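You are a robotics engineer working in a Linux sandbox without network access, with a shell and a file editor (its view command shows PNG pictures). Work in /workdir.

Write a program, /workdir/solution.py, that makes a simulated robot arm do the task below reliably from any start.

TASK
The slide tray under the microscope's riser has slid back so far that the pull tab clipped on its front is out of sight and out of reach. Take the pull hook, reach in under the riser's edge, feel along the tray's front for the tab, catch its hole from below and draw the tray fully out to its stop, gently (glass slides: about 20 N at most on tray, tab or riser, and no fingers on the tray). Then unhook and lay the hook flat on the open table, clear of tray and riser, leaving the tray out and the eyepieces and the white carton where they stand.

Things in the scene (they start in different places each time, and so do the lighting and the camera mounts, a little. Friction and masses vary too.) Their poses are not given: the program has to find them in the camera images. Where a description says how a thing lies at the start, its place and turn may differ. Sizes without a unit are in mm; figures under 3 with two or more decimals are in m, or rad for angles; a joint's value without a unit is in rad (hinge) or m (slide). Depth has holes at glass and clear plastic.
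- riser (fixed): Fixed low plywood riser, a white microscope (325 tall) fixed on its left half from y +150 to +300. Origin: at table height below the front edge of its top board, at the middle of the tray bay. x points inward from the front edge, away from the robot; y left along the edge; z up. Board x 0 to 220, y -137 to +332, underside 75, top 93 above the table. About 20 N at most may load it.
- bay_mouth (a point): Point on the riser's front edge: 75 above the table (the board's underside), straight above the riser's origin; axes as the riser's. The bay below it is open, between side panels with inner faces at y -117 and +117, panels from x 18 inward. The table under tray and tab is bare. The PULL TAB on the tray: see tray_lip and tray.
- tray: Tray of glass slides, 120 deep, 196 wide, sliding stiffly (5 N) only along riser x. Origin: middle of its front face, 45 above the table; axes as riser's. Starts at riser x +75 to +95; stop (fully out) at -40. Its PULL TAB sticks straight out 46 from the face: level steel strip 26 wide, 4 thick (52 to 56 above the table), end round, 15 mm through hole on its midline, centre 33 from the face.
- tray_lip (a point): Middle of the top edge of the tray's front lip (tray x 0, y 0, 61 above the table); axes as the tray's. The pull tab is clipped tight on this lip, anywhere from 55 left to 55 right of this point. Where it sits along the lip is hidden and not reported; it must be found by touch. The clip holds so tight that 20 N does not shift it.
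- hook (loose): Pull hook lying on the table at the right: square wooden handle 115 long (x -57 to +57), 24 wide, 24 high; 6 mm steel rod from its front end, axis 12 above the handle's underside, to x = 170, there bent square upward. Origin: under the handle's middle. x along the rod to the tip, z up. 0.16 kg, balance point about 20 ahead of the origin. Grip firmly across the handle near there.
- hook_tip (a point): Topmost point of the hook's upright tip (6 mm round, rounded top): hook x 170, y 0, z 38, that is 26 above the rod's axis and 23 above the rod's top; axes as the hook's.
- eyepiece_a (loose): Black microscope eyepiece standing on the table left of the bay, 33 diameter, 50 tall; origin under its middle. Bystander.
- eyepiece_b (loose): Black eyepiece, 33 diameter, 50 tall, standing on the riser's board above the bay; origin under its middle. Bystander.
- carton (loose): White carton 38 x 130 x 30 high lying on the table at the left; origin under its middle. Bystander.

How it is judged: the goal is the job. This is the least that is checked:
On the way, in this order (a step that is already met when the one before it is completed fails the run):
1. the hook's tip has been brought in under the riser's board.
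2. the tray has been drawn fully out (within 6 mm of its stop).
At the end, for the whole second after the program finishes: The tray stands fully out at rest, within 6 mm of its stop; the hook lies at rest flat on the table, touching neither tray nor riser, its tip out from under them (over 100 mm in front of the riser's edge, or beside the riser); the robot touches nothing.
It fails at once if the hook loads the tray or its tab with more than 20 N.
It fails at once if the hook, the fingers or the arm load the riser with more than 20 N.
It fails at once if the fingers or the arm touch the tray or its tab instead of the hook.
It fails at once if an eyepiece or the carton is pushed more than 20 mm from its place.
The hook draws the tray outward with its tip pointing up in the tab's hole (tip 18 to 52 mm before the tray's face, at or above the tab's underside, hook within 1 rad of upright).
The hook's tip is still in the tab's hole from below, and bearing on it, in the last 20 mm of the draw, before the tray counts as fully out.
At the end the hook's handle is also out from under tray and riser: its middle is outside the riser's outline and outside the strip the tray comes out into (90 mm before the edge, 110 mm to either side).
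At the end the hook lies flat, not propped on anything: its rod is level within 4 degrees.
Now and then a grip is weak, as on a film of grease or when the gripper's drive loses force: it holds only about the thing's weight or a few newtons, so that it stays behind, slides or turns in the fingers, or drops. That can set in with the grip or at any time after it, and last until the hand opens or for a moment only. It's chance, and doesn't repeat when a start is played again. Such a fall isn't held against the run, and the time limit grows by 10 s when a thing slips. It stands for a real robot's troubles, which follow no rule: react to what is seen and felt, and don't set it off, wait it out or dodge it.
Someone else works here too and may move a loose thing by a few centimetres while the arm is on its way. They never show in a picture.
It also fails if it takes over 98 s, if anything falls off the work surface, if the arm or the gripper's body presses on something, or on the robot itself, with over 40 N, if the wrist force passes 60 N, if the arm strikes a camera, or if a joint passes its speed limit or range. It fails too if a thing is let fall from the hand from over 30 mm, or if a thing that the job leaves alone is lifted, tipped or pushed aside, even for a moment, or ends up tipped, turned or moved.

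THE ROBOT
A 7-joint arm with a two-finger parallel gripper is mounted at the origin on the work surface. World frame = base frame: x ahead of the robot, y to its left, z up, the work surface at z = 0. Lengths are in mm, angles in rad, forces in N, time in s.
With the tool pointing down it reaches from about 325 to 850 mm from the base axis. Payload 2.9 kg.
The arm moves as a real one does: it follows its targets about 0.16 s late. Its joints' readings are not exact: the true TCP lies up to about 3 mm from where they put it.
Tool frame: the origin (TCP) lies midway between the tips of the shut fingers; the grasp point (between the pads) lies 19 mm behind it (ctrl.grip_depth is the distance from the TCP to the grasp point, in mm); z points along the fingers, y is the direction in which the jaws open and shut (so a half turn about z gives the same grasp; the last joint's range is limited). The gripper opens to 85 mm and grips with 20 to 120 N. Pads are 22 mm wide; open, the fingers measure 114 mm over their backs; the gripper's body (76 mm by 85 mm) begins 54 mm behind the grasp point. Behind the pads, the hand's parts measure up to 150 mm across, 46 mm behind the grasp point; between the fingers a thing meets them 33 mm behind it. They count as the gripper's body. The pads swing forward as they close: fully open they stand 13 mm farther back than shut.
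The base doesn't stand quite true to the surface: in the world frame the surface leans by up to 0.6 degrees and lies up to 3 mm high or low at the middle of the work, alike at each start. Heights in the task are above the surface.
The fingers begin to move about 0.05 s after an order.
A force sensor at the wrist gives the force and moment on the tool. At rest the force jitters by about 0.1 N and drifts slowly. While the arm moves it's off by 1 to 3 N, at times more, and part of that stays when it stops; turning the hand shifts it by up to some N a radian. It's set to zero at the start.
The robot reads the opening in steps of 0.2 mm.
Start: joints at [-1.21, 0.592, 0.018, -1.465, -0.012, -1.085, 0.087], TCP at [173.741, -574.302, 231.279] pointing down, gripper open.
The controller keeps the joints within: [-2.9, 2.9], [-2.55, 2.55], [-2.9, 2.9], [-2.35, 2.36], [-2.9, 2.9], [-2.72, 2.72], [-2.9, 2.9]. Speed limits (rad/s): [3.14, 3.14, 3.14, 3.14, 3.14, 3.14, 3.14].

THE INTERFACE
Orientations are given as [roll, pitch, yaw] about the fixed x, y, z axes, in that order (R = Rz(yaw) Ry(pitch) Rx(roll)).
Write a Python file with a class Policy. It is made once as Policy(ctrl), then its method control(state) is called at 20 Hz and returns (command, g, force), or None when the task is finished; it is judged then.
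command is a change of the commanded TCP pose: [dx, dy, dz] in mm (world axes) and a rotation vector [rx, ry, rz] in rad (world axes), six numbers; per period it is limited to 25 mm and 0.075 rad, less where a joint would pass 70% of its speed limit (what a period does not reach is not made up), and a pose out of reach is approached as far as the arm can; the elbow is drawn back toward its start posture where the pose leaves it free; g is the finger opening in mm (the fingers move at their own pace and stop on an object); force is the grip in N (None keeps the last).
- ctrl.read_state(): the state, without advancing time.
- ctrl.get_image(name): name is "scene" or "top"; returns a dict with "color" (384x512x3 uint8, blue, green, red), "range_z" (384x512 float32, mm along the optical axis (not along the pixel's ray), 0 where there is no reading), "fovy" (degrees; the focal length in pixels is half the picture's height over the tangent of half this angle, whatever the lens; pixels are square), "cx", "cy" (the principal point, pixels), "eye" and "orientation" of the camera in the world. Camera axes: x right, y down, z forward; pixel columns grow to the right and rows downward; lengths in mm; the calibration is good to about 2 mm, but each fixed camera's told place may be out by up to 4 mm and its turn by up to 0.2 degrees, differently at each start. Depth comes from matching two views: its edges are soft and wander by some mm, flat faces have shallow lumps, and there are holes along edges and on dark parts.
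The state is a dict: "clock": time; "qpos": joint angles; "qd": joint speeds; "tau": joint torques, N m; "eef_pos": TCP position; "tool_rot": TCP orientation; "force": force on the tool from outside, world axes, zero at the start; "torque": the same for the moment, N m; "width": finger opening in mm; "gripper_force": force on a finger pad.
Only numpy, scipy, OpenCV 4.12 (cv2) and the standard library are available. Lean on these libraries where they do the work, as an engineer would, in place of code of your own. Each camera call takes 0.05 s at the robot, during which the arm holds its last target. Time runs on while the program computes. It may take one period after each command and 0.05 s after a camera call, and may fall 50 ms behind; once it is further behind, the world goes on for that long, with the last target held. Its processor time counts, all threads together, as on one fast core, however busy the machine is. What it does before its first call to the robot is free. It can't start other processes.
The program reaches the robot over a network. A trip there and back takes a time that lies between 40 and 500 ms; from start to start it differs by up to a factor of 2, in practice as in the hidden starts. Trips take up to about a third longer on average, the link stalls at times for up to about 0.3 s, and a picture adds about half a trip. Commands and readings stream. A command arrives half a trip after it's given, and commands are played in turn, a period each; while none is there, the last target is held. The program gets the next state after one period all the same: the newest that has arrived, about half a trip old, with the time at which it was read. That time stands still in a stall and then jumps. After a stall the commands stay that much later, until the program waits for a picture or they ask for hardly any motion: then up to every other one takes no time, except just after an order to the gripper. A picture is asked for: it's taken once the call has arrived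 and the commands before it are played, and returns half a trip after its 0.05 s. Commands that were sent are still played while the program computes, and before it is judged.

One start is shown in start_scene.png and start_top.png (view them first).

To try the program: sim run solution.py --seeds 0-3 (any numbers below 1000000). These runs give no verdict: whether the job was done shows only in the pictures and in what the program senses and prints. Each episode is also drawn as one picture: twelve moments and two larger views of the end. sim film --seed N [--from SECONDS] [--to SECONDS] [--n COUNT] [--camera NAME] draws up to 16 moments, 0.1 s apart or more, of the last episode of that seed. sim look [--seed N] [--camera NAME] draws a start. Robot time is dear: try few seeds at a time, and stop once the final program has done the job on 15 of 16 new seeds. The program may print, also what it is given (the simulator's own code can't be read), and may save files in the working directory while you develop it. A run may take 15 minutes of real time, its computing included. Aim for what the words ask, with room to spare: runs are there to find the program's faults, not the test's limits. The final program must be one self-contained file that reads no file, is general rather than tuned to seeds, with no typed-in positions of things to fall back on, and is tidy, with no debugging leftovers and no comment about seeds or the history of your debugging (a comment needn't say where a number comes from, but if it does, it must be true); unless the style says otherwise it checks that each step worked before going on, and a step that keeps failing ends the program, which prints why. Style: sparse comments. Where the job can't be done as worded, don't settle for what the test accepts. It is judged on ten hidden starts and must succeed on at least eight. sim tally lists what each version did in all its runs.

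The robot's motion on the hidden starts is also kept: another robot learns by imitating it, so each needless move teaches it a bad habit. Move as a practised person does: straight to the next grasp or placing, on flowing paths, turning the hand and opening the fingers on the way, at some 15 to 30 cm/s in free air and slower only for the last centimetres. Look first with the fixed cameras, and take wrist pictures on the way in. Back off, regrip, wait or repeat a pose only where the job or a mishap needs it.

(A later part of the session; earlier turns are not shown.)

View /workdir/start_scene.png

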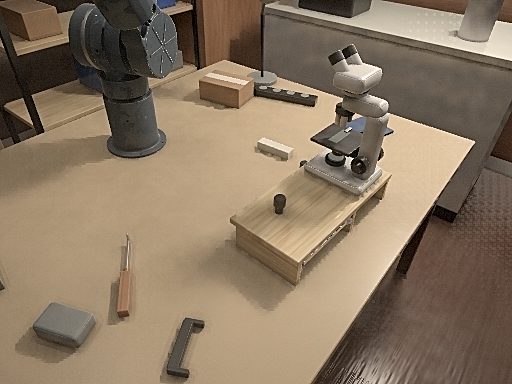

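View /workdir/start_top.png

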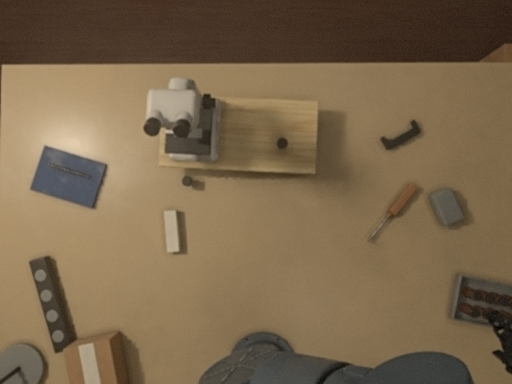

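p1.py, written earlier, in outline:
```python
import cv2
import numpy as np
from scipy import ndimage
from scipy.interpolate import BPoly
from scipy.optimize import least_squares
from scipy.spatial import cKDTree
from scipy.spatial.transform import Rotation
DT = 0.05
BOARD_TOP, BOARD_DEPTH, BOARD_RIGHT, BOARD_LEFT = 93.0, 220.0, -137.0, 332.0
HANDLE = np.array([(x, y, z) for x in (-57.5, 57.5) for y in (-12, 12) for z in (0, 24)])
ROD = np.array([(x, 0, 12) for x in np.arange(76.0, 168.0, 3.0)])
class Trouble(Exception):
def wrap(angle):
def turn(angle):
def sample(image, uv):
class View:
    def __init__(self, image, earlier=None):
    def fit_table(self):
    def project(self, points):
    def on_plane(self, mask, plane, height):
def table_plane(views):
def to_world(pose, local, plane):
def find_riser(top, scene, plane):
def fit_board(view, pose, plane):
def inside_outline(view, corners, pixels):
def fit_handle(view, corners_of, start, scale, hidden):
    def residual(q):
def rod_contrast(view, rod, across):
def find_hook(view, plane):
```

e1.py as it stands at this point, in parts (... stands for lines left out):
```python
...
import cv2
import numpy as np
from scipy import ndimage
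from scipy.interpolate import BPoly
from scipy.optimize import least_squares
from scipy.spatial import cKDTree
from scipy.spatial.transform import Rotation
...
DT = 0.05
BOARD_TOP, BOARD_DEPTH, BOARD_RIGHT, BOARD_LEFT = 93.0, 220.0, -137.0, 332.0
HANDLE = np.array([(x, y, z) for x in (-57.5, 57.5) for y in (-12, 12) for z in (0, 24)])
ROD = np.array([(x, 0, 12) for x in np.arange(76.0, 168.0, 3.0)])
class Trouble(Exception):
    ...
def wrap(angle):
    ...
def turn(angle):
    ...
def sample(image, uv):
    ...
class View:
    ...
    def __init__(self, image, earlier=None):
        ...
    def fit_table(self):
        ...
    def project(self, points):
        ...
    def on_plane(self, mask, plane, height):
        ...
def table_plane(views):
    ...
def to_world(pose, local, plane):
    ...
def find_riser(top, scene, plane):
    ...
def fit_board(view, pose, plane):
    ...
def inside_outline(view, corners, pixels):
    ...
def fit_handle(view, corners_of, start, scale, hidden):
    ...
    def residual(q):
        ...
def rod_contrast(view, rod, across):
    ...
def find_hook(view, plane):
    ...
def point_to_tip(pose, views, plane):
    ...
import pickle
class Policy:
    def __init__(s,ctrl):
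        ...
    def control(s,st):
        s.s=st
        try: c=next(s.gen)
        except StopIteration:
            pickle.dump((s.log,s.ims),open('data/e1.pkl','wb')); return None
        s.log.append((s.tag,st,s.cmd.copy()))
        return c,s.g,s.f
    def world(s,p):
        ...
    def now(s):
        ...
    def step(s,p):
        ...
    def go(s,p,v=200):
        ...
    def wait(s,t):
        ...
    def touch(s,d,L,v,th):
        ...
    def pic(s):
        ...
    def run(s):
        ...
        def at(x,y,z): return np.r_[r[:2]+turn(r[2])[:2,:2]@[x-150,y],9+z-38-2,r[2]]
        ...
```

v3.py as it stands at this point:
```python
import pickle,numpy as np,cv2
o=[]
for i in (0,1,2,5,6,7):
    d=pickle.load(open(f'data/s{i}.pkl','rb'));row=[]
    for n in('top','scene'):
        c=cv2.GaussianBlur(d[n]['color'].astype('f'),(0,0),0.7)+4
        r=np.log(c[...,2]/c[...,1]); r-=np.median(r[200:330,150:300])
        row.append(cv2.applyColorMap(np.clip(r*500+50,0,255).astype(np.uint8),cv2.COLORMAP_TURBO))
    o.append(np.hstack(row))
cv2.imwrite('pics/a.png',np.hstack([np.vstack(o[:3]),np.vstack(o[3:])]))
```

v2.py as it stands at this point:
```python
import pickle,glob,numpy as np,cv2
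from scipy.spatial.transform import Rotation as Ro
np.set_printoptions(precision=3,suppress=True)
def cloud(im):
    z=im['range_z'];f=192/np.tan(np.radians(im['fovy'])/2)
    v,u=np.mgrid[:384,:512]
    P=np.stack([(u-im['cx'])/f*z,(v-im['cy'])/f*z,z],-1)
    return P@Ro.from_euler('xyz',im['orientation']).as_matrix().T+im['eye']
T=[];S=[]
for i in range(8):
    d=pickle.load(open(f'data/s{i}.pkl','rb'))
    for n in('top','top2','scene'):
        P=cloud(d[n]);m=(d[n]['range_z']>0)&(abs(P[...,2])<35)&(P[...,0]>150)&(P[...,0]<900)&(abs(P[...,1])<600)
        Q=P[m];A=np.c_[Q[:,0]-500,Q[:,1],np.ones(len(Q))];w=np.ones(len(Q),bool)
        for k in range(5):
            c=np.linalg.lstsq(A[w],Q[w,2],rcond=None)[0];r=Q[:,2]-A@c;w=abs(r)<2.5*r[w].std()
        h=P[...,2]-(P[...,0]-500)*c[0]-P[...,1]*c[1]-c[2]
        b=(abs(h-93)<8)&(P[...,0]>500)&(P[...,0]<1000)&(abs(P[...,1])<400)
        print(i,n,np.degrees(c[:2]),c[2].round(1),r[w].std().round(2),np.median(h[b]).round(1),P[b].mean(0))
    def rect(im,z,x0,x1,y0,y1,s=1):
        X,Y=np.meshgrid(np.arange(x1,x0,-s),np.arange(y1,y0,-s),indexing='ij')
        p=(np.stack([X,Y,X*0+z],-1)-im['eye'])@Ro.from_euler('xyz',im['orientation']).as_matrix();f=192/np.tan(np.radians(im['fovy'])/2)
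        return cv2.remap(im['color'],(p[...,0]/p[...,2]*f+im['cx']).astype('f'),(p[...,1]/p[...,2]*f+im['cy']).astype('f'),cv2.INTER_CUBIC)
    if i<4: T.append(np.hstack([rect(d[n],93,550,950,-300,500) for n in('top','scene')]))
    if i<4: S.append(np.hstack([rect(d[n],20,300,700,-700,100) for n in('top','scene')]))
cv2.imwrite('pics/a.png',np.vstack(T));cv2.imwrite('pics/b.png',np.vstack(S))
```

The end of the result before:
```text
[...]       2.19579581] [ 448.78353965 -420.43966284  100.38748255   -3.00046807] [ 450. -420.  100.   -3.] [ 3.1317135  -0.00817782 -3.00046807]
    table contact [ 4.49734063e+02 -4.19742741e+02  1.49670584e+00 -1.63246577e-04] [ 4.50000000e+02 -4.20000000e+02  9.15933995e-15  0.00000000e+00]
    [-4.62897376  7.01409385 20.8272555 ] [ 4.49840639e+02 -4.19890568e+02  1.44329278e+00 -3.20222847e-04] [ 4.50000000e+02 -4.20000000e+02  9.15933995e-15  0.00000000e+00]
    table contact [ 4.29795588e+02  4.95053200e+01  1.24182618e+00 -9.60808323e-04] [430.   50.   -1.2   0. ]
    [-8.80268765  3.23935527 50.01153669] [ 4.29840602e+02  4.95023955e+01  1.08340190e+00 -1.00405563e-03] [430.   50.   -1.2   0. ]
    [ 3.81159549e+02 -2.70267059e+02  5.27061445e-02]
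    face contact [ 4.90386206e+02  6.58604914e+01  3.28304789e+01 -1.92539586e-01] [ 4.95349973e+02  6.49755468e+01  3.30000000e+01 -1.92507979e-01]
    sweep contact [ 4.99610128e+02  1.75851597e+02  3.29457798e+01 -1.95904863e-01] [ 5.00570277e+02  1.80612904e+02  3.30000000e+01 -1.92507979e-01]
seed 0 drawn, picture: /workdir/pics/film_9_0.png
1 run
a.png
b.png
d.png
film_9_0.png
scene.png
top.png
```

```bash
cd /workdir; cat > pl.py <<'E'
import numpy as np,cv2
def plot(panels,t,tags,fn,W=1800,H=260):
    out=[]
    t=np.array(t);X=((t-t[0])/(t[-1]-t[0])*(W-70)+60).astype(int)
    for name,Y,lim in panels:
        Y=np.array(Y).reshape(len(t),-1);im=np.full((H,W,3),255,np.uint8)
        lo,hi=lim if lim else (Y.min()-1e-3,Y.max()+1e-3)
        for v in np.linspace(lo,hi,9):
            y=int(H-10-(v-lo)/(hi-lo)*(H-30));cv2.line(im,(60,y),(W,y),(225,225,225));cv2.putText(im,'%.2f'%v,(0,y+4),0,.4,(0,0,0))
        for i in range(len(t)):
            if i==0 or tags[i]!=tags[i-1]:
                cv2.line(im,(X[i],0),(X[i],H),(180,180,180));cv2.putText(im,'%s %.1f'%(tags[i],t[i]),(X[i]+2,12+12*(i%2)),0,.4,(0,0,0))
        for k in range(Y.shape[1]):
            cv2.polylines(im,[np.c_[X,np.clip(H-10-(Y[:,k]-lo)/(hi-lo)*(H-30),0,H)].astype(np.int32)],False,[(0,0,220),(0,160,0),(220,0,0),(0,0,0)][k],1,cv2.LINE_AA)
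        cv2.putText(im,name,(70,H-14),0,.6,(0,0,0));out.append(im)
    cv2.imwrite(fn,np.vstack(out))
E
cat > a1.py <<'E'
import pickle,numpy as np,cv2
from pl import plot
from p1 import turn
np.set_printoptions(precision=2,suppress=True,linewidth=200)
log,ims=pickle.load(open('data/e1.pkl','rb'))
R=turn(-0.1925)
L=[l for l in log if l[1]['clock']>26]
g=lambda k:np.array([l[1][k] for l in L])
plot([('F',g('force')@R,(-8,8)),('M',g('torque')@R,(-1,1)),('w',np.c_[g('width'),g('gripper_force')],None),('p',g('eef_pos')@R,None)],g('clock'),[l[0] for l in L],'pics/a.png')
for tag,n in(('table',22),('close',24),('face',28),('sweep',30)):
    for l in [l for l in log if l[0]==tag][-n:]:
        s=l[1];print(tag,'%.2f'%s['clock'],l[2][:3]@R,s['eef_pos']@R,s['force']@R,s['torque']@R,s['width'],round(s['gripper_force']))
cv2.imwrite('pics/b.png',cv2.resize(np.hstack([np.vstack([i[2]['color'],i[3]['color']]) for i in ims[1:]]),None,fx=1.3,fy=1.3))
E
python3 a1.py
```

View /workdir/pics/a.png

View /workdir/pics/b.png

View /workdir/pics/film_9_0.png

```text
table 29.74 [412.49 131.34   0.8 ] [412.42 131.6    4.34] [-0.31 -0.02  0.06] [-0.01  0.    0.01] 0.0 0
table 29.83 [412.49 131.34   0.6 ] [412.5  131.39   3.99] [-0.59 -0.01 -0.03] [0.   0.02 0.01] 0.0 0
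table 29.88 [412.49 131.34   0.4 ] [412.54 131.     3.8 ] [-0.55 -0.41  0.04] [-0.02  0.01  0.  ] 0.0 0
table 29.93 [412.49 131.34   0.2 ] [412.54 130.98   3.58] [-0.59 -0.13  0.06] [-0.01  0.01  0.  ] 0.0 0
table 29.98 [412.49 131.34   0.  ] [412.52 130.96   3.38] [-0.4  -0.01  0.1 ] [-0.    0.02  0.01] 0.0 0
table 30.02 [412.49 131.34  -0.2 ] [412.49 130.92   3.21] [-0.66 -0.15  0.18] [-0.01  0.   -0.  ] 0.0 0
table 30.06 [412.49 131.34  -0.4 ] [412.47 130.9    3.08] [-0.52 -0.26  0.2 ] [-0.02  0.01  0.  ] 0.0 0
table 30.12 [412.49 131.34  -0.6 ] [412.4  130.91   2.81] [-0.65 -0.15  0.18] [-0.02  0.02  0.01] 0.0 0
table 30.15 [412.49 131.34  -0.8 ] [412.41 130.9    2.72] [-0.66 -0.38  0.18] [-0.01  0.    0.01] 0.0 0
table 30.15 [412.49 131.34  -1.  ] [412.41 130.9    2.72] [-0.66 -0.38  0.18] [-0.01  0.    0.01] 0.0 0
table 30.15 [412.49 131.34  -1.2 ] [412.41 130.9    2.72] [-0.66 -0.38  0.18] [-0.01  0.    0.01] 0.0 0
table 30.32 [412.49 131.34  -1.2 ] [412.39 130.82   2.37] [-2.13  0.7  12.47] [0.21 0.36 0.  ] 0.0 6
table 30.38 [412.49 131.34  -1.2 ] [412.38 130.82   2.36] [-2.47  1.03 15.54] [0.26 0.48 0.01] 0.0 8
table 30.43 [412.49 131.34  -1.2 ] [412.39 130.82   2.35] [-3.13  0.96 19.28] [0.29 0.6  0.01] 0.0 10
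table 30.48 [412.49 131.34  -1.2 ] [412.39 130.82   2.32] [-3.7   1.41 23.2 ] [0.36 0.75 0.  ] 0.0 12
table 30.52 [412.49 131.34  -1.2 ] [412.4  130.79   2.31] [-4.18  1.53 26.45] [0.4  0.84 0.01] 0.0 13
table 30.56 [412.49 131.34  -1.2 ] [412.41 130.81   2.3 ] [-4.68  1.72 29.08] [0.45 0.93 0.  ] 0.0 14
table 30.63 [412.49 131.34  -1.2 ] [412.42 130.81   2.27] [-7.28  1.01 35.14] [0.33 1.51 0.01] 0.0 17
table 30.68 [412.49 131.34  -1.2 ] [412.42 130.82   2.27] [-7.85  1.21 37.74] [0.35 1.65 0.01] 0.0 19
table 30.72 [412.49 131.34  -1.2 ] [412.42 130.82   2.25] [-8.25  1.34 41.26] [0.35 1.72 0.01] 0.0 21
table 30.78 [412.49 131.34  -1.2 ] [412.42 130.8    2.23] [-8.64  1.84 46.26] [0.45 1.84 0.01] 0.0 23
table 30.83 [412.49 131.34  -1.2 ] [412.42 130.82   2.22] [-8.9   1.65 48.52] [0.44 1.91 0.02] 0.0 24
close 37.08 [ 445.23 -187.5     9.  ] [ 444.95 -187.49   11.18] [-0.57 -0.67 -0.05] [-0.01  0.    0.  ] 60.06 0
close 37.16 [ 445.23 -187.5     9.  ] [ 444.76 -187.42    8.81] [-0.66 -0.29 -0.13] [-0.01  0.01  0.01] 60.06 0
close 37.20 [ 445.23 -187.5     9.  ] [ 444.84 -187.39    8.32] [-0.45 -0.69 -0.15] [-0.02  0.01 -0.  ] 60.06 0
close 37.26 [ 445.23 -187.5     9.  ] [ 445.08 -187.4     8.24] [-0.48 -0.46  0.3 ] [-0.03  0.01  0.01] 60.06 0
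close 37.30 [ 445.23 -187.5     9.  ] [ 445.28 -187.4     8.33] [-0.4  -0.6   0.17] [-0.02  0.01  0.01] 60.06 0
close 37.34 [ 445.23 -187.5     9.  ] [ 445.31 -187.34    8.28] [-0.42 -0.43  0.23] [-0.02  0.01  0.  ] 60.06 0
close 37.38 [ 445.23 -187.5     9.  ] [ 445.28 -187.24    8.21] [-0.33 -0.44  0.01] [-0.02  0.01  0.01] 57.64 0
close 37.43 [ 445.23 -187.5     9.  ] [ 445.28 -187.15    8.21] [-0.47 -0.48  0.09] [-0.02  0.01  0.01] 49.28 0
close 37.49 [ 445.23 -187.5     9.  ] [ 445.32 -187.06    8.22] [-0.48 -0.69 -0.  ] [-0.02  0.01  0.  ] 40.480000000000004 0
close 37.55 [ 445.23 -187.5     9.  ] [ 445.27 -186.92    8.16] [-0.41 -0.5  -0.1 ] [-0.02  0.02  0.  ] 31.68 0
close 37.60 [ 445.23 -187.5     9.  ] [ 445.39 -187.      8.21] [ 0.31 -1.19  0.22] [ 0.01 -0.04 -0.  ] 24.2 1
close 37.66 [ 445.23 -187.5     9.  ] [ 445.71 -187.03    8.68] [-1.54 -0.38  0.57] [0.01 0.12 0.01] 21.56 99
close 37.69 [ 445.23 -187.5     9.  ] [ 445.7  -187.01    8.61] [-2.35  0.21 16.5 ] [ 0.11  0.46 -0.01] 21.56 101
close 37.74 [ 445.23 -187.5     9.  ] [ 445.68 -187.01    8.62] [-1.21  0.44 14.24] [0.16 0.15 0.  ] 21.56 101
close 37.80 [ 445.23 -187.5     9.  ] [ 445.68 -187.01    8.63] [-0.9  -0.54 12.3 ] [-0.09  0.09  0.  ] 21.56 101
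close 37.84 [ 445.23 -187.5     9.  ] [ 445.7  -187.01    8.62] [-1.17 -0.5  14.19] [-0.08  0.18  0.  ] 21.56 101
close 37.91 [ 445.23 -187.5     9.  ] [ 445.7  -186.99    8.62] [-1.27 -1.47 13.81] [-0.25  0.19  0.01] 21.56 101
close 37.96 [ 445.23 -187.5     9.  ] [ 445.69 -186.97    8.61] [-1.12 -1.74 13.47] [-0.34  0.19  0.01] 21.56 101
close 38.01 [ 445.23 -187.5     9.  ] [ 445.69 -186.98    8.62] [-1.24 -2.14 13.34] [-0.44  0.2   0.01] 21.56 101
close 38.05 [ 445.23 -187.5     9.  ] [ 445.7  -186.98    8.62] [-1.4  -2.62 13.47] [-0.51  0.21  0.  ] 21.56 101
close 38.10 [ 445.23 -187.5     9.  ] [ 445.69 -186.97    8.63] [-1.35 -2.96 13.62] [-0.62  0.22  0.01] 21.56 101
close 38.15 [ 445.23 -187.5     9.  ] [ 445.7  -186.98    8.63] [-1.44 -3.38 13.44] [-0.7   0.23  0.  ] 21.56 101
close 38.21 [ 445.23 -187.5     9.  ] [ 445.7  -186.97    8.62] [-1.43 -3.81 13.35] [-0.82  0.24 -0.  ] 21.56 101
face 47.70 [465.77 158.54  33.  ] [461.84 158.89  34.75] [-0.75 -0.3  -1.48] [-0.02  0.01  0.01] 21.56 99
face 47.75 [466.27 158.54  33.  ] [462.41 158.94  34.86] [-0.72 -0.02 -1.63] [-0.01  0.01  0.01] 21.56 99
face 47.77 [466.77 158.54  33.  ] [462.69 158.95  34.92] [-0.73 -0.26 -1.56] [-0.02  0.01  0.01] 21.56 99
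face 47.85 [467.27 158.54  33.  ] [463.55 159.01  35.09] [-0.45 -0.21 -1.53] [-0.01  0.01  0.  ] 21.56 99
face 47.89 [467.77 158.54  33.  ] [464.03 159.06  35.19] [-0.2   0.11 -1.6 ] [-0.02 -0.    0.  ] 21.56 99
face 47.95 [468.27 158.54  33.  ] [464.7  159.09  35.33] [-0.36  0.   -1.57] [-0.02  0.01  0.01] 21.56 99
face 47.99 [468.77 158.54  33.  ] [465.18 159.13  35.42] [-0.3   0.03 -1.55] [-0.01 -0.   -0.  ] 21.56 99
face 48.05 [469.27 158.54  33.  ] [465.84 159.17  35.55] [-0.43 -0.07 -1.57] [-0.02  0.01  0.  ] 21.56 99
face 48.10 [469.77 158.54  33.  ] [466.43 159.21  35.68] [-0.51 -0.2  -1.8 ] [-0.02  0.01  0.  ] 21.56 99
face 48.14 [470.27 158.54  33.  ] [466.9  159.25  35.79] [-0.77 -0.22 -1.63] [-0.01  0.01  0.  ] 21.56 99
face 48.17 [470.77 158.54  33.  ] [467.2  159.28  35.85] [-0.62 -0.46 -1.81] [-0.02  0.01  0.01] 21.56 99
face 48.25 [471.27 158.54  33.  ] [468.15 159.29  35.98] [-0.62 -0.36 -1.35] [-0.01  0.    0.  ] 21.56 99
face 48.28 [471.77 158.54  33.  ] [468.42 159.26  35.77] [-0.66 -0.21 -1.39] [-0.01 -0.    0.  ] 21.56 99
face 48.35 [472.27 158.54  33.  ] [468.51 158.99  34.96] [-0.63 -0.16 -1.58] [-0.01  0.01  0.  ] 21.56 99
face 48.40 [472.77 158.54  33.  ] [468.67 158.84  34.48] [-0.45  0.1  -1.6 ] [-0.01  0.02  0.  ] 21.56 99
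face 48.45 [473.27 158.54  33.  ] [468.68 158.68  34.06] [-1.44 -0.   -1.47] [-0.01  0.17  0.02] 21.56 99
face 48.50 [473.77 158.54  33.  ] [468.7  158.55  33.73] [-2.67 -0.15 -0.99] [0.02 0.35 0.02] 21.56 99
face 48.55 [473.77 158.54  33.  ] [468.73 158.46  33.54] [-4.08  0.01 -0.71] [0.03 0.57 0.05] 21.56 99
face 48.60 [473.77 158.54  33.  ] [468.74 158.41  33.39] [-5.37  0.03 -0.57] [0.06 0.82 0.07] 21.56 99
face 48.64 [473.77 158.54  33.  ] [468.91 158.39  33.3 ] [-5.95  0.03 -0.47] [0.07 0.89 0.08] 21.56 99
face 48.70 [473.77 158.54  33.  ] [469.72 158.43  33.35] [-5.6   0.1  -0.49] [0.05 0.86 0.05] 21.56 99
face 48.75 [473.77 158.54  33.  ] [470.39 158.43  33.4 ] [-5.42  0.22 -0.57] [0.05 0.86 0.07] 21.56 99
face 48.79 [473.77 158.54  33.  ] [470.8  158.43  33.39] [-5.77  0.2  -0.81] [0.05 0.87 0.06] 21.56 99
face 48.85 [473.77 158.54  33.  ] [471.34 158.41  33.37] [-5.72  0.13 -0.7 ] [0.05 0.89 0.06] 21.56 99
face 48.90 [473.77 158.54  33.  ] [471.8  158.42  33.36] [-5.61  0.17 -0.61] [0.05 0.87 0.06] 21.56 99
face 48.95 [473.77 158.54  33.  ] [472.19 158.41  33.33] [-5.21  0.26 -0.68] [0.06 0.84 0.07] 21.56 99
face 49.00 [473.77 158.54  33.  ] [472.44 158.44  33.33] [-5.39  0.09 -0.64] [0.06 0.86 0.07] 21.56 99
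face 49.04 [473.77 158.54  33.  ] [472.57 158.41  33.34] [-5.43  0.19 -0.56] [0.07 0.85 0.07] 21.56 99
sweep 60.65 [456.77 264.04  33.  ] [456.8  259.59  34.31] [-0.42 -0.45 -1.49] [-0.02 -0.    0.01] 21.56 99
sweep 60.70 [456.77 264.54  33.  ] [456.79 260.09  34.31] [-0.43 -0.34 -1.54] [-0.02  0.    0.01] 21.56 99
sweep 60.74 [456.77 265.04  33.  ] [456.81 260.5   34.33] [-0.5  -0.29 -1.6 ] [-0.02 -0.    0.  ] 21.56 99
sweep 60.79 [456.77 265.54  33.  ] [456.8  261.01  34.32] [-0.33 -0.18 -1.58] [-0.02 -0.01  0.01] 21.56 99
sweep 60.83 [456.77 266.04  33.  ] [456.8  261.42  34.32] [-0.34 -0.35 -1.48] [-0.02 -0.01  0.  ] 21.56 99
sweep 60.89 [456.77 266.54  33.  ] [456.79 262.02  34.33] [-0.41 -0.27 -1.41] [-0.02 -0.    0.  ] 21.56 99
sweep 60.95 [456.77 267.04  33.  ] [456.8  262.6   34.33] [-0.22 -0.23 -1.4 ] [-0.01 -0.01  0.  ] 21.56 99
sweep 60.99 [456.77 267.54  33.  ] [456.81 262.99  34.34] [-0.19 -0.35 -1.46] [-0.02  0.    0.01] 21.56 99
sweep 61.03 [456.77 268.04  33.  ] [456.8  263.41  34.34] [-0.24 -0.34 -1.54] [-0.02 -0.01 -0.  ] 21.56 99
sweep 61.07 [456.77 268.54  33.  ] [456.79 263.76  34.33] [-0.55 -0.41 -1.64] [-0.02 -0.   -0.  ] 21.56 99
sweep 61.11 [456.77 269.04  33.  ] [456.79 264.17  34.33] [-0.59 -0.39 -1.63] [-0.02  0.   -0.  ] 21.56 99
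sweep 61.19 [456.77 269.54  33.  ] [456.79 265.    34.33] [-0.55 -0.33 -1.58] [-0.02 -0.01  0.  ] 21.56 99
sweep 61.24 [456.77 270.04  33.  ] [456.81 265.5   34.34] [-0.31 -0.27 -1.73] [-0.02 -0.    0.01] 21.56 99
sweep 61.30 [456.77 270.54  33.  ] [456.81 266.09  34.35] [-0.44 -0.29 -1.54] [-0.02 -0.    0.01] 21.56 99
sweep 61.35 [456.77 271.04  33.  ] [456.79 266.59  34.34] [-0.39  0.03 -1.26] [-0.01 -0.    0.  ] 21.56 99
sweep 61.40 [456.77 271.54  33.  ] [456.79 267.04  34.34] [-0.72 -0.62 -1.19] [-0.1  -0.01 -0.08] 21.56 99
sweep 61.45 [456.77 272.04  33.  ] [456.76 267.32  34.34] [-0.56 -1.4  -1.29] [-0.22 -0.03 -0.14] 21.56 99
sweep 61.48 [456.77 272.54  33.  ] [456.77 267.46  34.36] [-0.56 -1.56 -1.27] [-0.26 -0.03 -0.18] 21.56 99
sweep 61.51 [456.77 273.04  33.  ] [456.75 267.64  34.35] [-0.43 -2.04 -1.41] [-0.34 -0.04 -0.23] 21.56 99
sweep 61.59 [456.77 273.04  33.  ] [456.74 268.19  34.34] [-0.28 -2.96 -1.56] [-0.55 -0.08 -0.39] 21.56 99
sweep 61.65 [456.77 273.04  33.  ] [456.72 268.57  34.34] [-0.17 -3.95 -1.55] [-0.72 -0.09 -0.52] 21.56 99
sweep 61.69 [456.77 273.04  33.  ] [456.7  268.85  34.33] [-0.13 -4.42 -1.58] [-0.85 -0.11 -0.61] 21.56 99
sweep 61.71 [456.77 273.04  33.  ] [456.69 268.97  34.33] [-0.04 -4.86 -1.54] [-0.9  -0.12 -0.64] 21.56 99
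sweep 61.79 [456.77 273.04  33.  ] [456.67 269.56  34.32] [ 0.08 -6.02 -1.4 ] [-1.16 -0.15 -0.84] 21.56 99
sweep 61.84 [456.77 273.04  33.  ] [456.67 269.92  34.33] [ 0.38 -6.83 -1.25] [-1.29 -0.18 -0.92] 21.56 99
sweep 61.89 [456.77 273.04  33.  ] [456.66 270.21  34.33] [ 0.5  -7.01 -1.2 ] [-1.38 -0.2  -1.  ] 21.56 99
sweep 61.95 [456.77 273.04  33.  ] [456.65 270.5   34.33] [ 0.59 -7.65 -1.25] [-1.48 -0.23 -1.07] 21.56 99
sweep 61.98 [456.77 273.04  33.  ] [456.65 270.63  34.33] [ 0.44 -7.73 -1.38] [-1.52 -0.24 -1.11] 21.56 99
sweep 62.02 [456.77 273.04  33.  ] [456.66 270.71  34.31] [ 0.59 -7.97 -1.22] [-1.54 -0.24 -1.12] 21.56 99
sweep 62.09 [456.77 273.04  33.  ] [456.65 270.72  34.3 ] [ 0.66 -8.1  -1.12] [-1.56 -0.25 -1.13] 21.56 99
```

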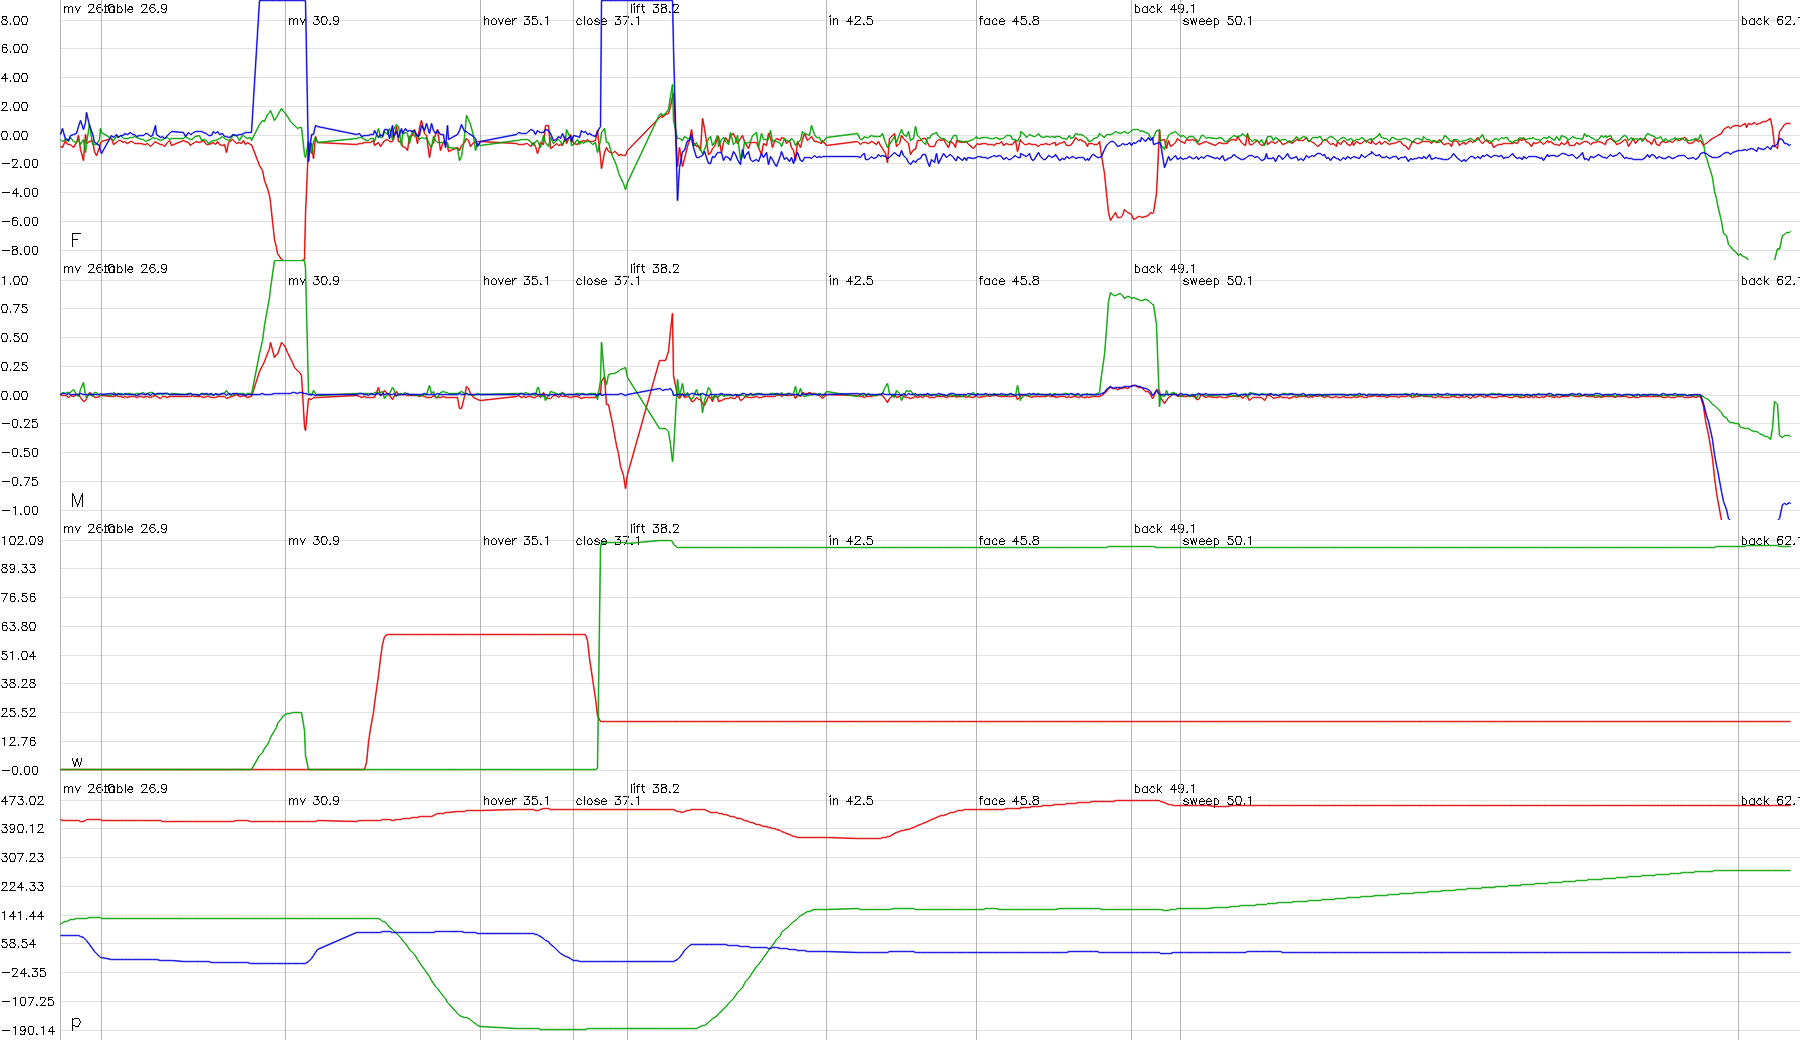

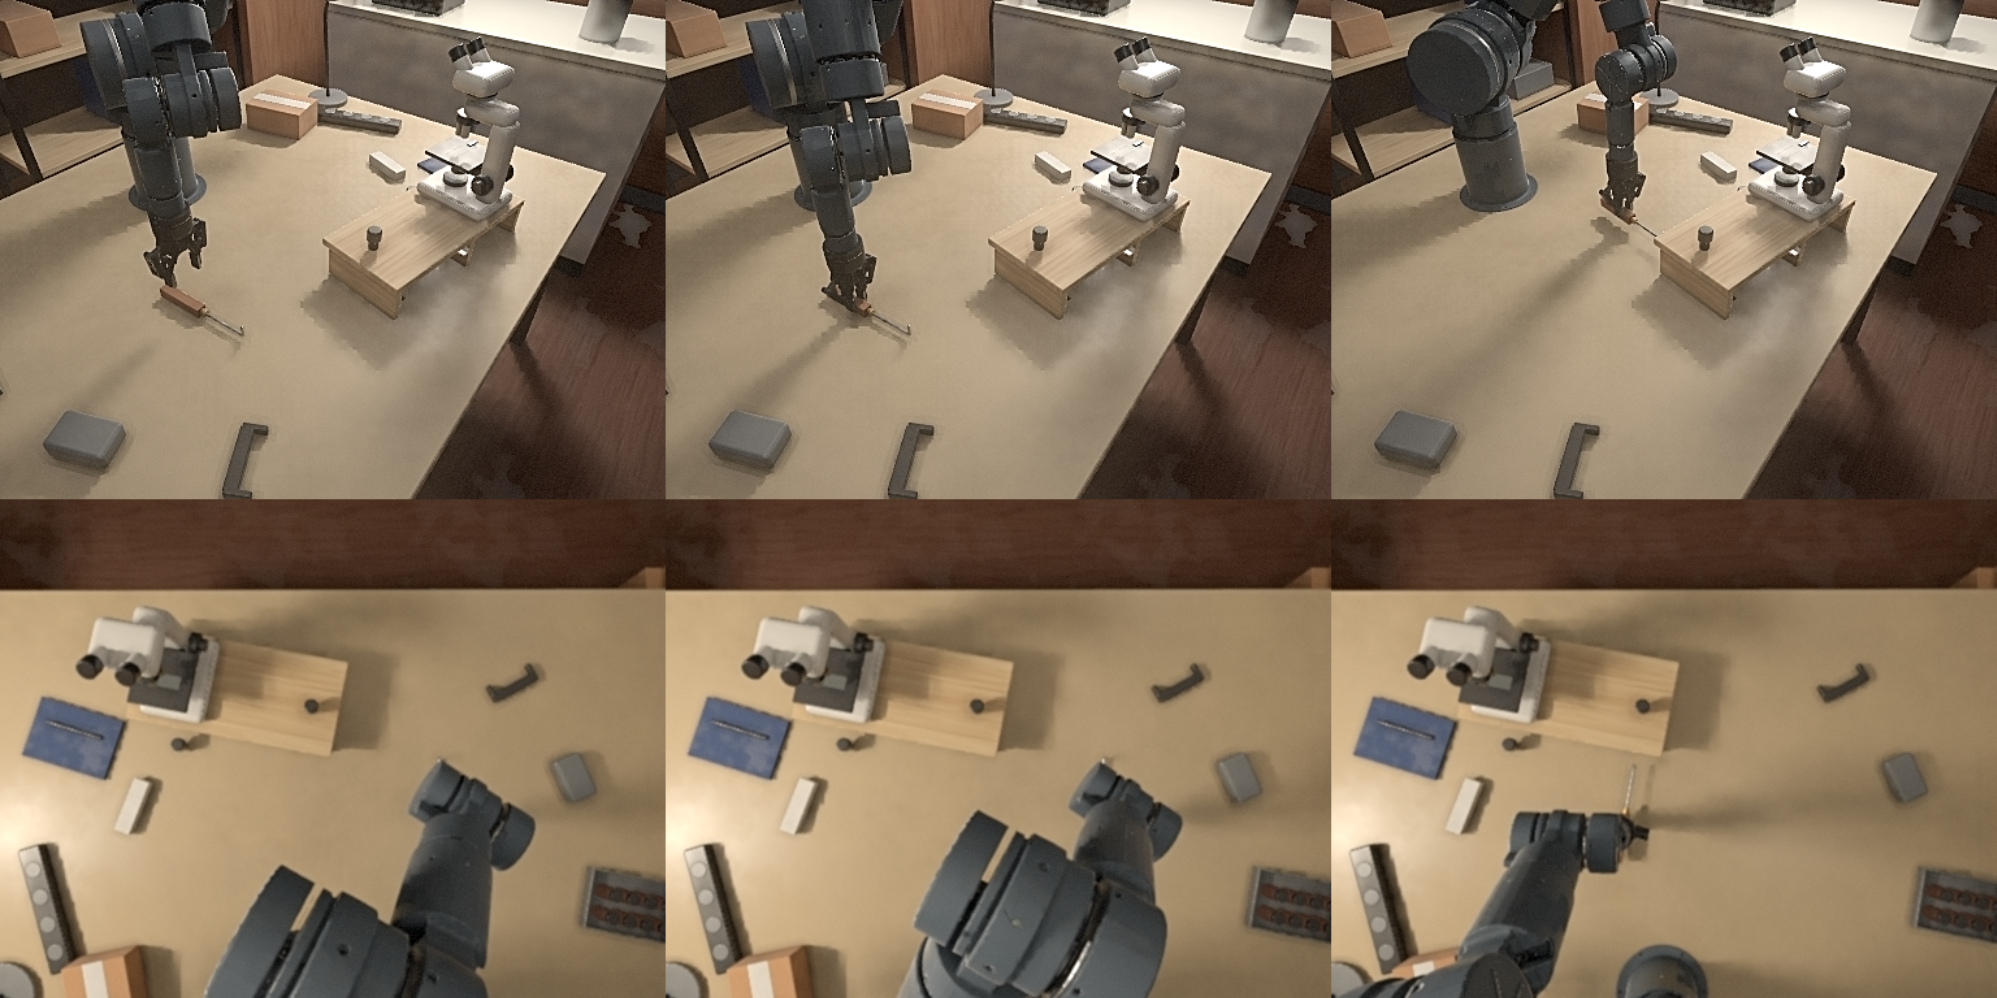

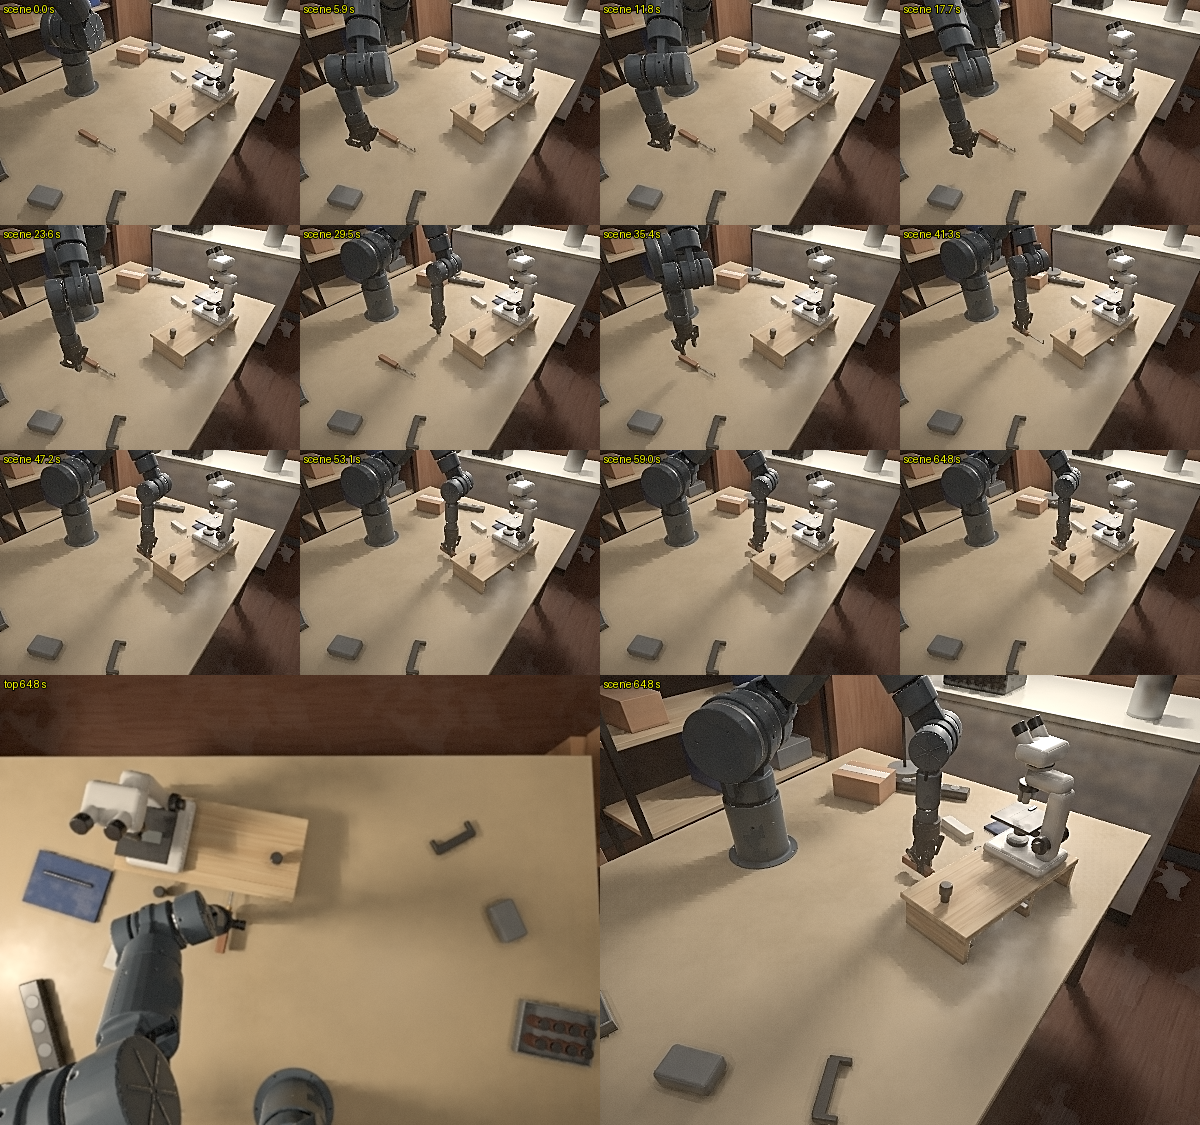

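```bash
cd /workdir; cat > a2.py <<'E'
import pickle,numpy as np,cv2
from p1 import turn
np.set_printoptions(precision=2,suppress=True,linewidth=200)
log,ims=pickle.load(open('data/e1.pkl','rb'))
R=turn(-0.1925)
for l in log[-27:]+[l for l in log if 48.9<l[1]['clock']<50.3]:
    s=l[1];print(l[0],'%.2f'%s['clock'],l[2][:3]@R,s['eef_pos']@R,s['force']@R,s['torque']@R,s['tool_rot']*100)
c=np.array([l[1]['clock'] for l in log]);d=np.diff(c);print(np.sum(d==0),len(d),np.sort(d)[-25:])
print([ (l[0],l[1]['qpos']) for l in log[::100]])
E
python3 a2.py
```

```text
sweep 61.98 [456.77 273.04  33.  ] [456.65 270.63  34.33] [ 0.44 -7.73 -1.38] [-1.52 -0.24 -1.11] [-313.89    1.1   -20.12]
sweep 62.02 [456.77 273.04  33.  ] [456.66 270.71  34.31] [ 0.59 -7.97 -1.22] [-1.54 -0.24 -1.12] [-313.9     1.11  -20.14]
sweep 62.09 [456.77 273.04  33.  ] [456.65 270.72  34.3 ] [ 0.66 -8.1  -1.12] [-1.56 -0.25 -1.13] [-313.91    1.11  -20.16]
back 62.15 [456.77 272.91  33.  ] [456.64 270.78  34.29] [ 0.64 -8.41 -1.09] [-1.57 -0.25 -1.15] [-313.91    1.11  -20.17]
back 62.20 [456.77 272.53  33.  ] [456.63 270.85  34.27] [ 0.62 -8.28 -1.1 ] [-1.6  -0.28 -1.16] [-313.92    1.11  -20.17]
back 62.23 [456.77 271.96  33.  ] [456.63 270.86  34.26] [ 0.67 -8.39 -1.1 ] [-1.61 -0.28 -1.17] [-313.92    1.11  -20.18]
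back 62.30 [456.77 271.24  33.  ] [456.64 270.91  34.25] [ 0.8  -8.5  -1.02] [-1.64 -0.29 -1.19] [-313.93    1.11  -20.19]
back 62.33 [456.77 270.4   33.  ] [456.65 270.93  34.25] [ 0.51 -8.49 -1.07] [-1.65 -0.29 -1.19] [-313.93    1.11  -20.19]
back 62.38 [456.77 269.5   33.  ] [456.64 270.97  34.24] [ 0.77 -8.71 -0.98] [-1.66 -0.29 -1.2 ] [-313.93    1.11  -20.18]
back 62.44 [456.77 268.58  33.  ] [456.65 270.98  34.23] [ 0.75 -8.73 -0.95] [-1.67 -0.3  -1.22] [-313.94    1.11  -20.18]
back 62.50 [456.77 267.68  33.  ] [456.63 271.04  34.22] [ 0.87 -8.87 -0.98] [-1.71 -0.31 -1.24] [-313.94    1.11  -20.17]
back 62.55 [456.77 266.85  33.  ] [456.62 271.04  34.21] [ 0.76 -8.88 -1.15] [-1.72 -0.32 -1.25] [-313.94    1.11  -20.16]
back 62.59 [456.77 266.12  33.  ] [456.62 271.05  34.2 ] [ 0.8  -9.05 -0.86] [-1.73 -0.32 -1.26] [-313.95    1.12  -20.16]
back 62.61 [456.77 265.55  33.  ] [456.64 271.07  34.21] [ 0.82 -9.04 -0.93] [-1.74 -0.33 -1.27] [-313.94    1.11  -20.15]
back 62.70 [456.77 265.18  33.  ] [456.63 271.11  34.19] [ 0.91 -9.23 -0.98] [-1.77 -0.35 -1.28] [-313.94    1.12  -20.15]
back 62.74 [456.77 265.04  33.  ] [456.62 271.11  34.19] [ 0.96 -9.35 -0.97] [-1.78 -0.36 -1.29] [-313.95    1.11  -20.15]
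back 62.78 [456.77 265.04  33.  ] [456.63 271.13  34.18] [ 1.02 -9.43 -0.82] [-1.79 -0.36 -1.3 ] [-313.94    1.12  -20.15]
back 62.84 [456.77 265.04  33.  ] [456.61 271.08  34.18] [ 1.14 -9.8  -0.98] [-1.86 -0.39 -1.35] [-313.95    1.12  -20.02]
back 62.89 [456.77 265.04  33.  ] [456.62 270.99  34.16] [ 0.44 -9.38 -0.73] [-1.84 -0.29 -1.36] [-313.94    1.14  -19.93]
back 62.94 [456.77 265.04  33.  ] [456.67 270.57  34.08] [-0.74 -8.7  -0.78] [-1.69 -0.06 -1.22] [-313.94    1.18  -19.78]
back 63.00 [456.77 265.04  33.  ] [456.72 270.22  33.95] [-0.94 -7.92 -0.58] [-1.55 -0.08 -1.14] [-313.93    1.21  -19.67]
back 63.03 [456.77 265.04  33.  ] [456.7  269.94  33.91] [ 0.23 -7.94 -0.22] [-1.48 -0.35 -1.07] [-313.94    1.21  -19.58]
back 63.10 [456.77 265.04  33.  ] [456.52 269.47  33.78] [ 0.53 -6.97 -0.29] [-1.33 -0.37 -0.95] [-313.96    1.26  -19.47]
back 63.14 [456.77 265.04  33.  ] [456.37 269.41  33.67] [ 0.73 -6.91 -0.59] [-1.3  -0.35 -0.95] [-313.96    1.29  -19.45]
back 63.19 [456.77 265.04  33.  ] [456.31 269.42  33.64] [ 0.83 -6.76 -0.59] [-1.31 -0.35 -0.95] [-313.96    1.3   -19.45]
back 63.25 [456.77 265.04  33.  ] [456.29 269.39  33.64] [ 0.83 -6.81 -0.7 ] [-1.3  -0.36 -0.94] [-313.95    1.31  -19.44]
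back 63.27 [456.77 265.04  33.  ] [456.29 269.4   33.63] [ 0.79 -6.7  -0.65] [-1.29 -0.36 -0.94] [-313.95    1.31  -19.44]
face 48.95 [473.77 158.54  33.  ] [472.19 158.41  33.33] [-5.21  0.26 -0.68] [0.06 0.84 0.07] [-313.7     1.25  -19.25]
face 49.00 [473.77 158.54  33.  ] [472.44 158.44  33.33] [-5.39  0.09 -0.64] [0.06 0.86 0.07] [-313.7     1.24  -19.25]
face 49.04 [473.77 158.54  33.  ] [472.57 158.41  33.34] [-5.43  0.19 -0.56] [0.07 0.85 0.07] [-313.7     1.23  -19.26]
back 49.10 [473.37 158.54  33.  ] [472.67 158.4   33.31] [-5.54  0.33 -0.72] [0.08 0.84 0.07] [-313.71    1.23  -19.25]
back 49.14 [472.29 158.54  33.  ] [472.7  158.39  33.28] [-5.89  0.42 -0.49] [0.08 0.85 0.09] [-313.71    1.24  -19.24]
back 49.18 [470.67 158.54  33.  ] [472.75 158.4   33.25] [-5.79  0.38 -0.58] [0.08 0.84 0.08] [-313.72    1.24  -19.24]
back 49.23 [468.66 158.54  33.  ] [472.81 158.39  33.22] [-5.65  0.37 -0.42] [0.07 0.83 0.08] [-313.72    1.24  -19.25]
back 49.27 [466.43 158.54  33.  ] [472.87 158.41  33.2 ] [-5.69  0.23 -0.44] [0.07 0.82 0.08] [-313.72    1.24  -19.25]
back 49.31 [464.11 158.54  33.  ] [472.89 158.43  33.19] [-5.73  0.31 -0.14] [0.07 0.82 0.07] [-313.72    1.24  -19.25]
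back 49.39 [461.88 158.54  33.  ] [472.93 158.41  33.12] [-5.64  0.14 -0.45] [0.03 0.83 0.05] [-313.73    1.26  -19.27]
back 49.45 [459.87 158.54  33.  ] [472.99 158.43  33.09] [-5.6   0.08 -0.18] [0.03 0.82 0.05] [-313.73    1.26  -19.28]
back 49.50 [458.25 158.54  33.  ] [473.02 158.47  33.07] [-5.37 -0.19 -0.42] [0.01 0.81 0.03] [-313.73    1.26  -19.3 ]
back 49.53 [457.17 158.54  33.  ] [473.01 158.53  33.05] [-5.47 -0.3  -0.21] [-0.03  0.78 -0.  ] [-313.73    1.26  -19.33]
back 49.58 [456.77 158.54  33.  ] [473.   158.57  33.05] [-5.39 -0.17 -0.63] [-0.02  0.79  0.  ] [-313.73    1.26  -19.35]
back 49.63 [456.77 158.54  33.  ] [472.98 158.51  33.01] [-4.04  0.32 -0.58] [0.05 0.61 0.04] [-313.73    1.25  -19.35]
back 49.68 [456.77 158.54  33.  ] [472.07 157.87  32.71] [ 0.38  0.29 -0.53] [ 0.04 -0.1   0.  ] [-313.8     1.3   -19.41]
back 49.73 [456.77 158.54  33.  ] [469.69 156.46  31.82] [-0.41 -0.67 -0.6 ] [-0.02 -0.01  0.  ] [-313.94    1.49  -19.5 ]
back 49.80 [456.77 158.54  33.  ] [464.88 154.56  30.19] [-0.28 -1.03 -2.28] [-0.07 -0.01  0.  ] [314.16   1.75 -19.49]
back 49.85 [456.77 158.54  33.  ] [462.19 154.78  30.49] [-0.94 -0.4  -1.92] [-0.04  0.04  0.  ] [314.13   1.73 -19.27]
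back 49.89 [456.77 158.54  33.  ] [460.66 155.55  31.1 ] [-0.36 -0.07 -1.48] [-0.02 -0.01  0.  ] [-314.13    1.61  -19.08]
back 49.93 [456.77 158.54  33.  ] [459.34 156.54  31.76] [-0.8   0.13 -1.78] [-0.01  0.02  0.  ] [-313.98    1.48  -19.09]
back 49.99 [456.77 158.54  33.  ] [458.15 157.82  32.72] [-0.67  0.15 -1.53] [0.01 0.02 0.  ] [-313.79    1.29  -19.09]
back 50.04 [456.77 158.54  33.  ] [457.72 158.55  33.35] [-0.49  0.22 -1.39] [0.01 0.02 0.01] [-313.69    1.15  -19.04]
back 50.09 [456.77 158.54  33.  ] [457.52 158.89  33.68] [-0.28  0.13 -1.69] [-0.01  0.   -0.  ] [-313.64    1.07  -19.04]
sweep 50.15 [456.77 159.04  33.  ] [457.36 159.08  33.78] [-0.45 -0.13 -1.56] [-0.01 -0.01  0.01] [-313.62    1.02  -19.06]
sweep 50.20 [456.77 159.54  33.  ] [457.19 159.1   33.72] [-0.52 -0.06 -1.69] [-0.01 -0.    0.  ] [-313.62    1.02  -19.09]
sweep 50.24 [456.77 160.04  33.  ] [457.01 159.07  33.63] [-0.62 -0.13 -1.61] [-0.01  0.01  0.  ] [-313.62    1.04  -19.11]
sweep 50.28 [456.77 160.54  33.  ] [456.91 159.03  33.59] [-0.34 -0.23 -1.63] [-0.01  0.    0.  ] [-313.63    1.04  -19.13]
23 1197 [0.09 0.09 0.09 0.09 0.09 0.09 0.09 0.09 0.1  0.11 0.11 0.12 0.16 0.18 0.18 0.19 0.21 0.22 0.25 0.26 0.67 0.67 0.72 0.78 0.84]
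[('a', array([-1.21,  0.59,  0.02, -1.47, -0.01, -1.08,  0.09])), ('limit', array([-0.59,  0.85, -0.16, -1.43,  0.16, -0.88,  2.52])), ('limit', array([-0.46,  0.96, -0.42, -1.32,  0.42, -0.96,  2.35])), ('mv', array([-0.86,  0.75,  0.29, -1.65, -0.27, -0.8 ,  0.6 ])), ('table', array([-0.74,  0.91,  0.1 , -1.58, -0.13, -0.67, -0.58])), ('mv', array([ 0.17,  0.62, -0.13, -2.02,  0.16, -0.52, -0.07])), ('table', array([ 0.29,  0.79, -0.1 , -2.02,  0.23, -0.35, -0.  ])), ('close', array([-0.45,  0.8 , -0.07, -1.9 ,  0.12, -0.45, -0.66])), ('in', array([ 0.47,  0.72, -0.2 , -2.07,  0.38, -0.39,  0.16])), ('face', array([ 0.3 ,  0.78, -0.11, -1.85,  0.17, -0.53,  0.26])), ('sweep', array([ 0.35,  0.77, -0.09, -1.86,  0.15, -0.52,  0.34])), ('sweep', array([ 0.43,  0.79, -0.08, -1.81,  0.13, -0.56,  0.45]))]
```

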